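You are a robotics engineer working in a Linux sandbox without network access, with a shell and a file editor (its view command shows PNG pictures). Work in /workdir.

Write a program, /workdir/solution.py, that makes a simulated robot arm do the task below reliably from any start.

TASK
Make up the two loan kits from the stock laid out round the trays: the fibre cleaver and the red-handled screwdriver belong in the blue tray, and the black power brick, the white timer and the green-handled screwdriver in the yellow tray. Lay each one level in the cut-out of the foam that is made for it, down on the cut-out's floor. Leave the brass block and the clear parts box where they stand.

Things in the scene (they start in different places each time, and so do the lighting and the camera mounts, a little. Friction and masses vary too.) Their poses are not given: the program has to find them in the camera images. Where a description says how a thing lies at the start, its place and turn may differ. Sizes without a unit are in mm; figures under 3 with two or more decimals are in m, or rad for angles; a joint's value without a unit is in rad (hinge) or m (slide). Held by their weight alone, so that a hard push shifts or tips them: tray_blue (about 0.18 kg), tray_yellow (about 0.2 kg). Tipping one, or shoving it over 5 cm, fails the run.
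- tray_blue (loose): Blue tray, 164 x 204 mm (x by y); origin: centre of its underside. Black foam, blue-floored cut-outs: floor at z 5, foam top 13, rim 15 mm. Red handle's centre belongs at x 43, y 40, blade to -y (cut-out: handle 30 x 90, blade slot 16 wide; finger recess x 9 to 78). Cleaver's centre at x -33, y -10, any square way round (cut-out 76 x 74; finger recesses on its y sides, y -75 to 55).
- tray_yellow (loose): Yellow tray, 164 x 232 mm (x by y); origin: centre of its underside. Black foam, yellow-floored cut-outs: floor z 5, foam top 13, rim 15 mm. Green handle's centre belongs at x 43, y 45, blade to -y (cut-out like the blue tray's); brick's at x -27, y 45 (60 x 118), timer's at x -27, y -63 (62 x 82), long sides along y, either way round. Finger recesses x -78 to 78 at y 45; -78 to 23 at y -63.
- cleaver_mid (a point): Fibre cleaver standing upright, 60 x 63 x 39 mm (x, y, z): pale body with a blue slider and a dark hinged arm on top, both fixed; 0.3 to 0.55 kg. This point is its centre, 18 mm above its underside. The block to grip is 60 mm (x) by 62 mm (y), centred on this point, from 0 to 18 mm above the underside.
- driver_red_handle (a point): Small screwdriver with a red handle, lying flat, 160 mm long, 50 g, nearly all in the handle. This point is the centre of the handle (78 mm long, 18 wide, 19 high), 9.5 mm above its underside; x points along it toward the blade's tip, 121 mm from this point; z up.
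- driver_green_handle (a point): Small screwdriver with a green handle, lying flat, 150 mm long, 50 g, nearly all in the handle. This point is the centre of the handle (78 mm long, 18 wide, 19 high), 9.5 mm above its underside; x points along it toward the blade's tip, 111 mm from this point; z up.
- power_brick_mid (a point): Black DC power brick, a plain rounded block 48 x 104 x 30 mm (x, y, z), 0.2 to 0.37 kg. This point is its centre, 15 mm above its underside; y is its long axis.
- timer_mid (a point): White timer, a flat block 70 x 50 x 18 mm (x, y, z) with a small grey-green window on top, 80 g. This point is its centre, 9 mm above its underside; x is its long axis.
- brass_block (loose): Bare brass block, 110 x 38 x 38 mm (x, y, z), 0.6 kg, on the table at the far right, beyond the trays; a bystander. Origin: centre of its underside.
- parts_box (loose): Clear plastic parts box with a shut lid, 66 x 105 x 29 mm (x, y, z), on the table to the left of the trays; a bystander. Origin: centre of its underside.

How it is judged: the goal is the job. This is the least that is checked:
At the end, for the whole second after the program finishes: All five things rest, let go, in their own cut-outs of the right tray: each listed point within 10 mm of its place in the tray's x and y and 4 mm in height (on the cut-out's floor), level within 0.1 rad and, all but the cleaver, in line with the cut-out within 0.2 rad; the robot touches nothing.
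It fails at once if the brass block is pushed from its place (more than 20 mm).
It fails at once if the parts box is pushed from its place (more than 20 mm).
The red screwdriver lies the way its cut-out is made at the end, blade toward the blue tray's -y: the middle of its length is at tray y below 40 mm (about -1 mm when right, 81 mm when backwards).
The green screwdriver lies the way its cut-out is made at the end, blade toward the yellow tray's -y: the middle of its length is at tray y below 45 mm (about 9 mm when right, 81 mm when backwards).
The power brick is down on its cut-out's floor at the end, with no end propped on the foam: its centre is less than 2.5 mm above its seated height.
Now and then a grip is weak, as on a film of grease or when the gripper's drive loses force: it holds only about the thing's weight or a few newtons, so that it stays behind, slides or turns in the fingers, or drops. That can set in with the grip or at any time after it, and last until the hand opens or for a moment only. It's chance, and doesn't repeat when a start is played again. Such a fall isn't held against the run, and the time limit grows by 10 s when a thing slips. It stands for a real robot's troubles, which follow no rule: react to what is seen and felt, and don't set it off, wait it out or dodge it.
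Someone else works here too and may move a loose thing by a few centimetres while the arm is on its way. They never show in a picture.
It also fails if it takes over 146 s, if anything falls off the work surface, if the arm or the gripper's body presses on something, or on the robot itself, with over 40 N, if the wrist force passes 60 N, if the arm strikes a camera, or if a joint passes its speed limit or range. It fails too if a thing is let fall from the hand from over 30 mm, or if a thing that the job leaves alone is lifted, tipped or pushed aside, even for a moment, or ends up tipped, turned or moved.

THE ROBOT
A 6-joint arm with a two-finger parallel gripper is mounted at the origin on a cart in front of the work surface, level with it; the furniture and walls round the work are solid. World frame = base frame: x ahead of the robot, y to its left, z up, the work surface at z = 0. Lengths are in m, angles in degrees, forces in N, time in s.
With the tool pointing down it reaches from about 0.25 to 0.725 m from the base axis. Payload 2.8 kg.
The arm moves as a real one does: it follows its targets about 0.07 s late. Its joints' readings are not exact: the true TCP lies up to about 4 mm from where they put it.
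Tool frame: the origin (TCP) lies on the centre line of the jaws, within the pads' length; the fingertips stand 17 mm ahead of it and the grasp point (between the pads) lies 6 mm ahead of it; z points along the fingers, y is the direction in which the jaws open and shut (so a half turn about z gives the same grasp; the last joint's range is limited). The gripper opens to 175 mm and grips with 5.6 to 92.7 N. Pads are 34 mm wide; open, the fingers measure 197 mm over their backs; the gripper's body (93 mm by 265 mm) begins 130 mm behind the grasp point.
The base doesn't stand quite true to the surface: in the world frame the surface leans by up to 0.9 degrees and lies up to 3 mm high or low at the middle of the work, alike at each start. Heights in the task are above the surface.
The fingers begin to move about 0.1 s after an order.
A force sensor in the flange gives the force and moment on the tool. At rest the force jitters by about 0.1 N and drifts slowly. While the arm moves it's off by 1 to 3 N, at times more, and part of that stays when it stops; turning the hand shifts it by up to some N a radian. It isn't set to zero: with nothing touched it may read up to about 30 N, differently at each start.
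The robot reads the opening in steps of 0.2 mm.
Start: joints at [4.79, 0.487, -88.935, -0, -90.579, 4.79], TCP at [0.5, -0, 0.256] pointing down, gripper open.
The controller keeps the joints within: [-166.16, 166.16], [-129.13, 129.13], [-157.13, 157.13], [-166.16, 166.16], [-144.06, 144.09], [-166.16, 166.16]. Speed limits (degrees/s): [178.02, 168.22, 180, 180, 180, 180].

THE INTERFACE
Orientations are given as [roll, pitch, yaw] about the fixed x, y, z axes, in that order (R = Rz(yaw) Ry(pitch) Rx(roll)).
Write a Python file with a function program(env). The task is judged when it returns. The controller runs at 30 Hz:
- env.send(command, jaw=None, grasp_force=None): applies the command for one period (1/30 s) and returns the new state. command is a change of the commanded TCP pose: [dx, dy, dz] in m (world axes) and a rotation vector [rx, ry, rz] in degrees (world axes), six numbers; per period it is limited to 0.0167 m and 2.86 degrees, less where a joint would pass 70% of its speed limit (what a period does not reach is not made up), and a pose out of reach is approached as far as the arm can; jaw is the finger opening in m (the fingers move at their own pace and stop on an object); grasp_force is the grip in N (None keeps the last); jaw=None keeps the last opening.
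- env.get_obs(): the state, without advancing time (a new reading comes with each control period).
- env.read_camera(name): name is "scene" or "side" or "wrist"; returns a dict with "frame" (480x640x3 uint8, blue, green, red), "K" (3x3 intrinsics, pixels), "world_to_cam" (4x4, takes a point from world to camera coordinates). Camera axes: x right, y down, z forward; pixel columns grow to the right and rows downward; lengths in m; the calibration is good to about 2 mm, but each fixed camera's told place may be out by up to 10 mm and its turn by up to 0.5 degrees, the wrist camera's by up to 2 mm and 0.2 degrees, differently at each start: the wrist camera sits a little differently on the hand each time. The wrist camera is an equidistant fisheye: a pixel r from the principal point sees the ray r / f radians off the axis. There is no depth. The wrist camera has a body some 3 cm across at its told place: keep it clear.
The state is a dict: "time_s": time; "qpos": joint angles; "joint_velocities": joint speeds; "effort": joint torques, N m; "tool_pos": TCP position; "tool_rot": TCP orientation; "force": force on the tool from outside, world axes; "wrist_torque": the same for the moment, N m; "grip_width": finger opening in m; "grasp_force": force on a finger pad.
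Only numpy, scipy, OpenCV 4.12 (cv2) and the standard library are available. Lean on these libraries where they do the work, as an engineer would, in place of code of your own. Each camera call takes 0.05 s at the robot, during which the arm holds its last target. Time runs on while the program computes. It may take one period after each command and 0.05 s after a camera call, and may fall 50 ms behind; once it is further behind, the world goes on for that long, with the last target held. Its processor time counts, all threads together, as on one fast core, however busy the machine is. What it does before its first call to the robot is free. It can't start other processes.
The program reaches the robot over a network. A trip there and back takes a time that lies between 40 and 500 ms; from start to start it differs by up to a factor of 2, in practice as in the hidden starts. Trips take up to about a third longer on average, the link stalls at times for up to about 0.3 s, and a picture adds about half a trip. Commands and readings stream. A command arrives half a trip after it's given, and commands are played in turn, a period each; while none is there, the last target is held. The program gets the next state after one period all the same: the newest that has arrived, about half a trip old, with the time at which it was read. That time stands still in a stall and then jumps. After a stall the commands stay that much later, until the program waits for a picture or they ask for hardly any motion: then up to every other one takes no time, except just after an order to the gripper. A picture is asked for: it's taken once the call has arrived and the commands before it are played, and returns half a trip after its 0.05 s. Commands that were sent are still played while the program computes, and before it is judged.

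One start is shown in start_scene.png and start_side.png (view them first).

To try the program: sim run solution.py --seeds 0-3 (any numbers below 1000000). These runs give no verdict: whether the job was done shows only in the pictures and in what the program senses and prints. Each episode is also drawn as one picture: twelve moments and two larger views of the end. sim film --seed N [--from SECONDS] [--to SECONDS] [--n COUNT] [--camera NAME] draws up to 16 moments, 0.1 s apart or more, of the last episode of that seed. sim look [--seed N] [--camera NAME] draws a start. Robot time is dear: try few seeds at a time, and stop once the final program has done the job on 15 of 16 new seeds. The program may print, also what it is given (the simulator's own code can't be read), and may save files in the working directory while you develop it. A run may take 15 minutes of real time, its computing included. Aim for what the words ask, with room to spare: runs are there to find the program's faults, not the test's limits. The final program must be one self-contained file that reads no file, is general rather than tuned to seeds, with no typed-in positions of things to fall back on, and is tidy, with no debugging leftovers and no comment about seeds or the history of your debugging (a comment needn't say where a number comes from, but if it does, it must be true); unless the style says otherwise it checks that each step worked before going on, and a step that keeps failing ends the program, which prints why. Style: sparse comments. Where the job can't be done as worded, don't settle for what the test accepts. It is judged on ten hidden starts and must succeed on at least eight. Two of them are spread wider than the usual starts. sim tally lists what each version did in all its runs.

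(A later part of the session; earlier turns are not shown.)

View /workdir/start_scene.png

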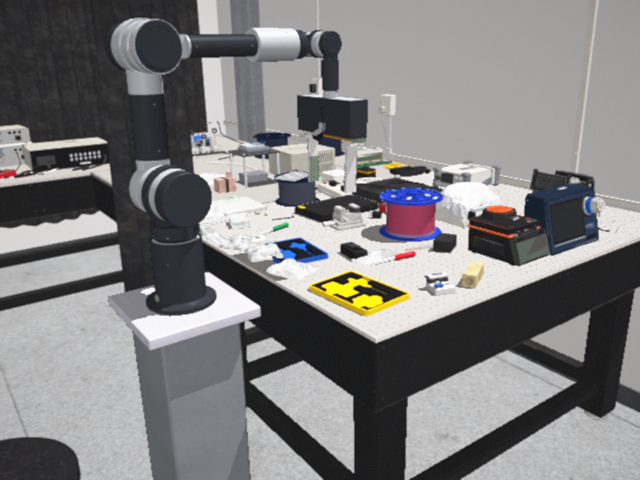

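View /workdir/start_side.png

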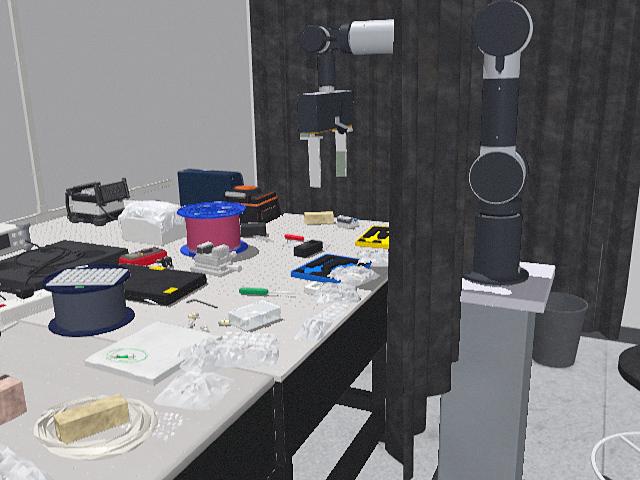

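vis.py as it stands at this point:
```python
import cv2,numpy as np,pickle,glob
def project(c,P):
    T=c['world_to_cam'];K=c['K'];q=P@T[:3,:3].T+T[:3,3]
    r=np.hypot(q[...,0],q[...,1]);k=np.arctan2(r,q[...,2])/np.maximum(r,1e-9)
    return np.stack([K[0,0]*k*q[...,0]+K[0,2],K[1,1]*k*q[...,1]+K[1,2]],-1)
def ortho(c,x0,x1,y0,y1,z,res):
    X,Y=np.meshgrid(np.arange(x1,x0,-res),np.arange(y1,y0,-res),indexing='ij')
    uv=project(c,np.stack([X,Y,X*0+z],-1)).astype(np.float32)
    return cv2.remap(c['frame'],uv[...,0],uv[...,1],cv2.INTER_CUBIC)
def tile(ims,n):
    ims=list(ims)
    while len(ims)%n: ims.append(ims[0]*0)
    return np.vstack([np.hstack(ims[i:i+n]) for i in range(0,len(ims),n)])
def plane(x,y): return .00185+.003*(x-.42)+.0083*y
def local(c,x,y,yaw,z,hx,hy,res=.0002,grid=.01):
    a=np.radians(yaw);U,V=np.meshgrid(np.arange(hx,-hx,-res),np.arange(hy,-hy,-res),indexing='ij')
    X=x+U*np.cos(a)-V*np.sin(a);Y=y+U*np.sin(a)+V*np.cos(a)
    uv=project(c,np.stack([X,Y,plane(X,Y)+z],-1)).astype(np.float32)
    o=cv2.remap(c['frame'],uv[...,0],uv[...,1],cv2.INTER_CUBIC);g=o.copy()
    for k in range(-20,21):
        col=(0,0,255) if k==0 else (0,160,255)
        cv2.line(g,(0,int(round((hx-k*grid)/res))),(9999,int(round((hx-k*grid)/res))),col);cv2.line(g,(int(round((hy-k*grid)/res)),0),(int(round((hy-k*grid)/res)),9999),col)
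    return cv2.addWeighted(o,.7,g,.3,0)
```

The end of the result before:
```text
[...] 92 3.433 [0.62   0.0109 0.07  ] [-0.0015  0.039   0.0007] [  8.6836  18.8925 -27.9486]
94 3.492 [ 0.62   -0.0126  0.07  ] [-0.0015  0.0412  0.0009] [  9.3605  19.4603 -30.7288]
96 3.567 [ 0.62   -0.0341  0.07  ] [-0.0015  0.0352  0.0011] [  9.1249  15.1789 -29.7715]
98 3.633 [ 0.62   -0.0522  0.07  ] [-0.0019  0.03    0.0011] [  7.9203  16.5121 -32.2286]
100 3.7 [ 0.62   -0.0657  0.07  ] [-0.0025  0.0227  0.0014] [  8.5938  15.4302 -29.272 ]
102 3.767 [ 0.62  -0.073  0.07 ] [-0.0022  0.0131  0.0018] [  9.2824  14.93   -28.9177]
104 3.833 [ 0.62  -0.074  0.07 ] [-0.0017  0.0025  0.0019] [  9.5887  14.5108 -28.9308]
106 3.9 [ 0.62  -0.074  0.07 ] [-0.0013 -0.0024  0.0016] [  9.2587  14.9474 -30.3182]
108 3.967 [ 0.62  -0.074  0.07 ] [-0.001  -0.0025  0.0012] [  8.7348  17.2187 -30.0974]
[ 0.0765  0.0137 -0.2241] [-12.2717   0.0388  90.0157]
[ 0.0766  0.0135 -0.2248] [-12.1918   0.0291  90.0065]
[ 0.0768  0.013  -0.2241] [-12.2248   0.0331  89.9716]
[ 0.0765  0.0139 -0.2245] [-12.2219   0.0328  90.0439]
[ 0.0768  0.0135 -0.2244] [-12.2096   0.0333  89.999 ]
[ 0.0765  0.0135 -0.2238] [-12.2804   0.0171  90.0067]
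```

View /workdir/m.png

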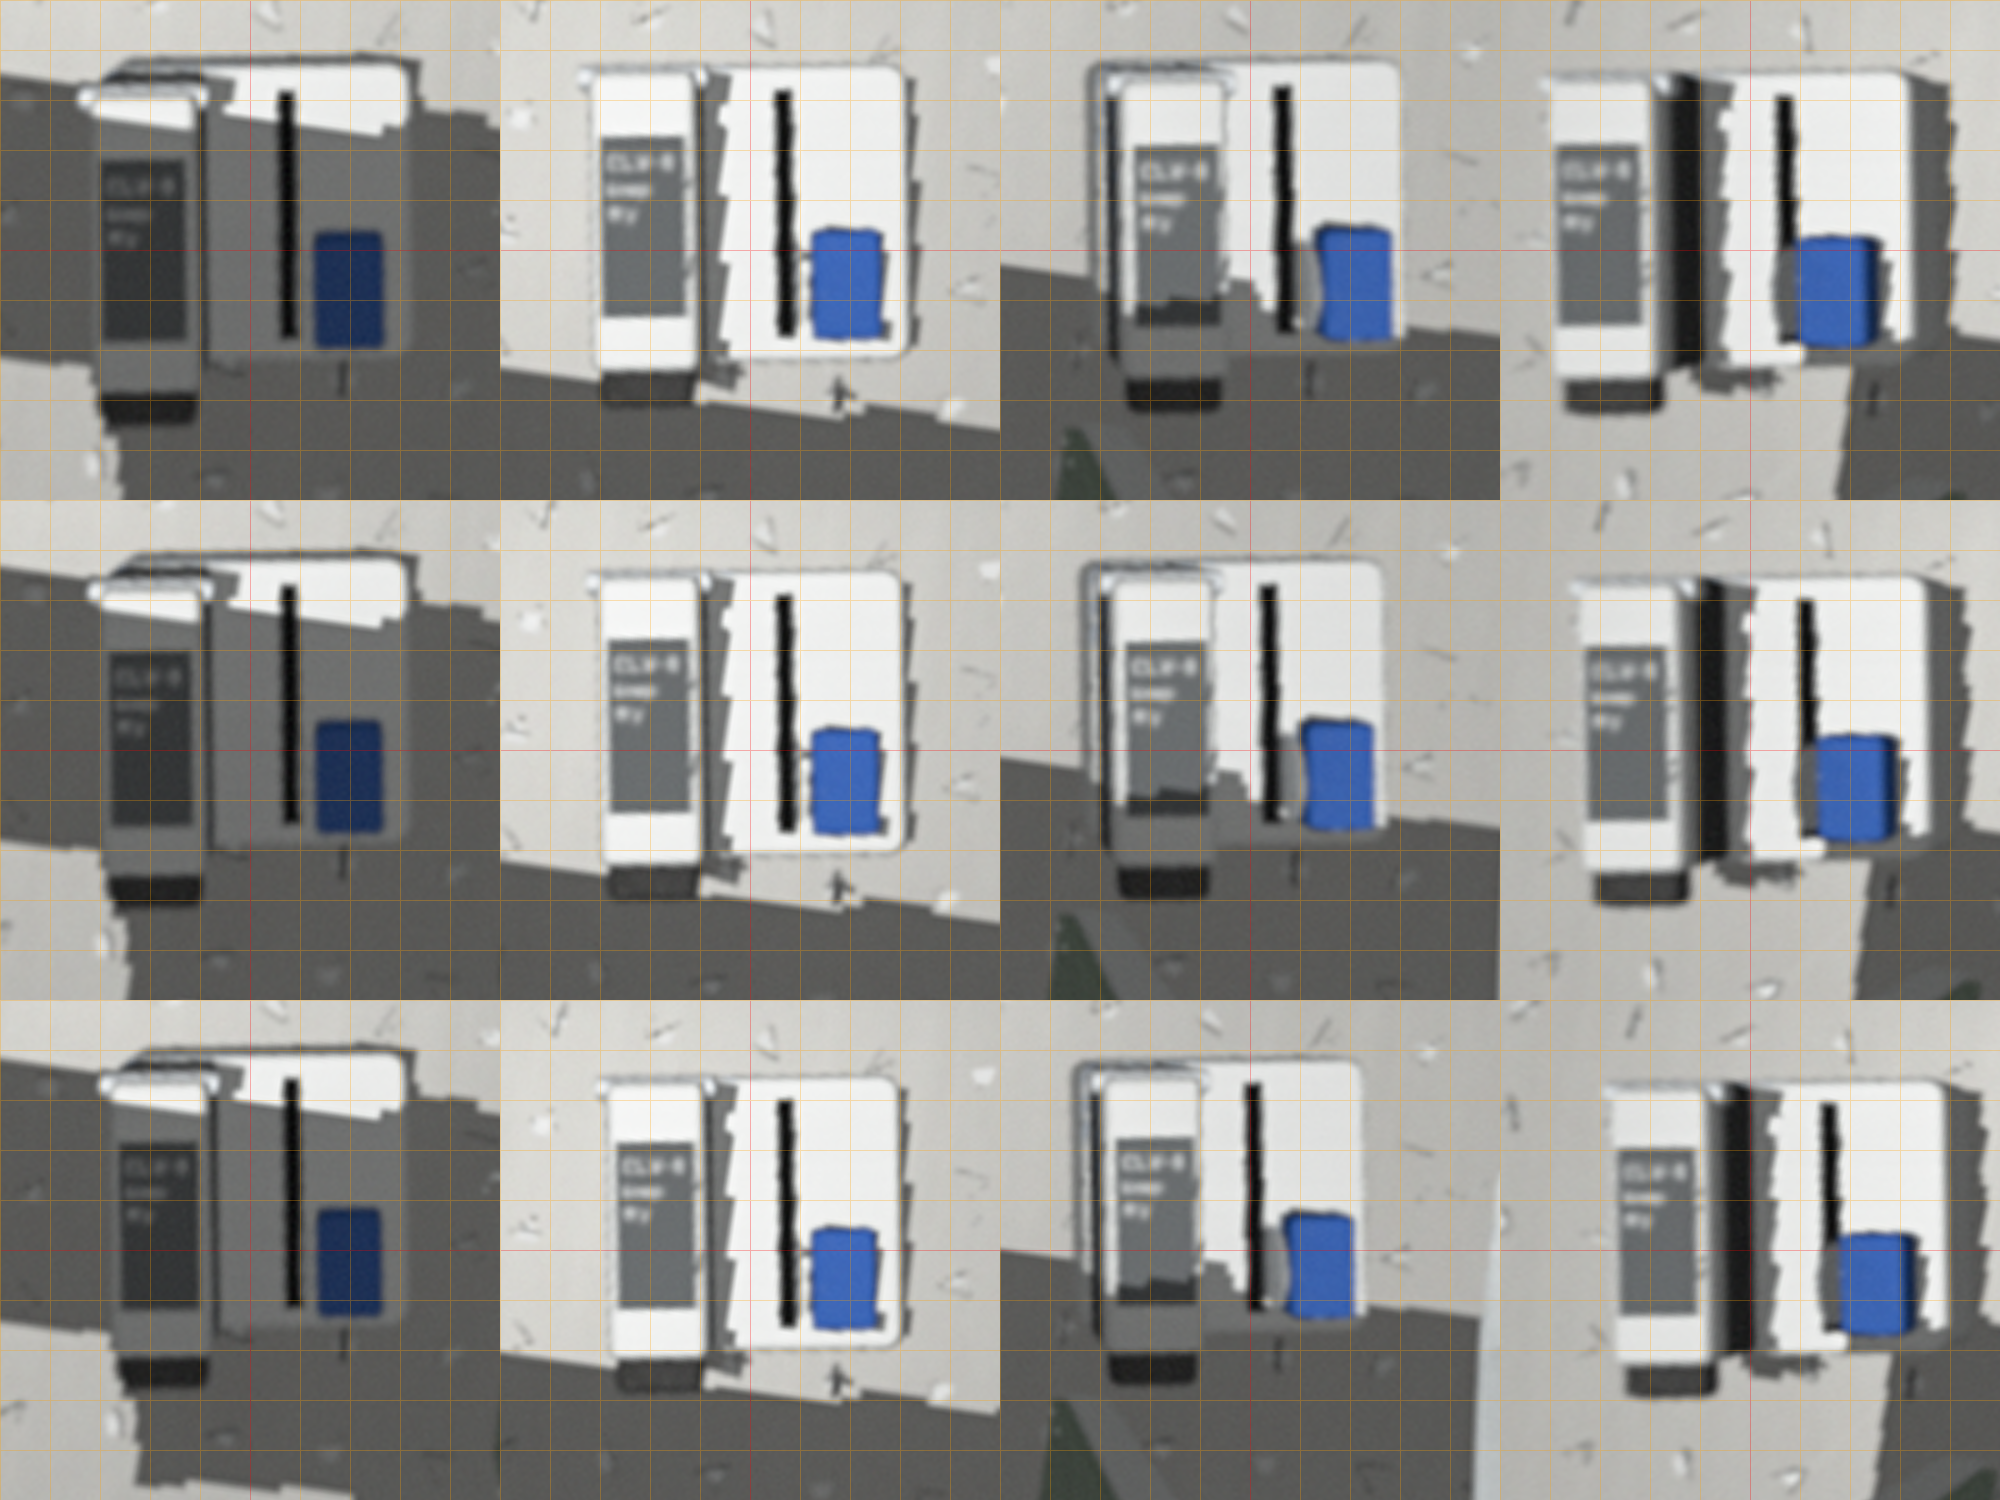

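```bash
cd /workdir; python -c "
from vis import *
r,l=pickle.load(open('d/ex2.pkl','rb'))
def g(o): return (255*(o/255.)**.55).astype(np.uint8)
ims=[local(r[i][1],.540,-.420,-35,.018,.05,.05) for i in (7,8,9,11)]
ims+=[g(local(r[i][1],.527,.317,-1,.03,.0625,.0625,.00025)) for i in (18,19,21,22)]
ims+=[local(r[i][1],.597,.415,3,.0095,.05,.05) for i in (19,21)]+[local(r[i][1],.670,-.074,30,.0095,.05,.05) for i in (1,3)]
cv2.imwrite('m.png',tile(ims,4))
ims=[local(r[12][1],.403,-.215,2,.013,.1,.125,.00025),local(r[13][1],.403,-.215,2,.013,.1,.125,.00025),local(r[15][1],.45,.095,-3,.013,.1,.125,.00025),local(r[14][1],.45,.095,-3,.013,.1,.125,.00025)]
cv2.imwrite('m2.png',tile(ims,2))
"
```

View /workdir/m.png

View /workdir/m2.png

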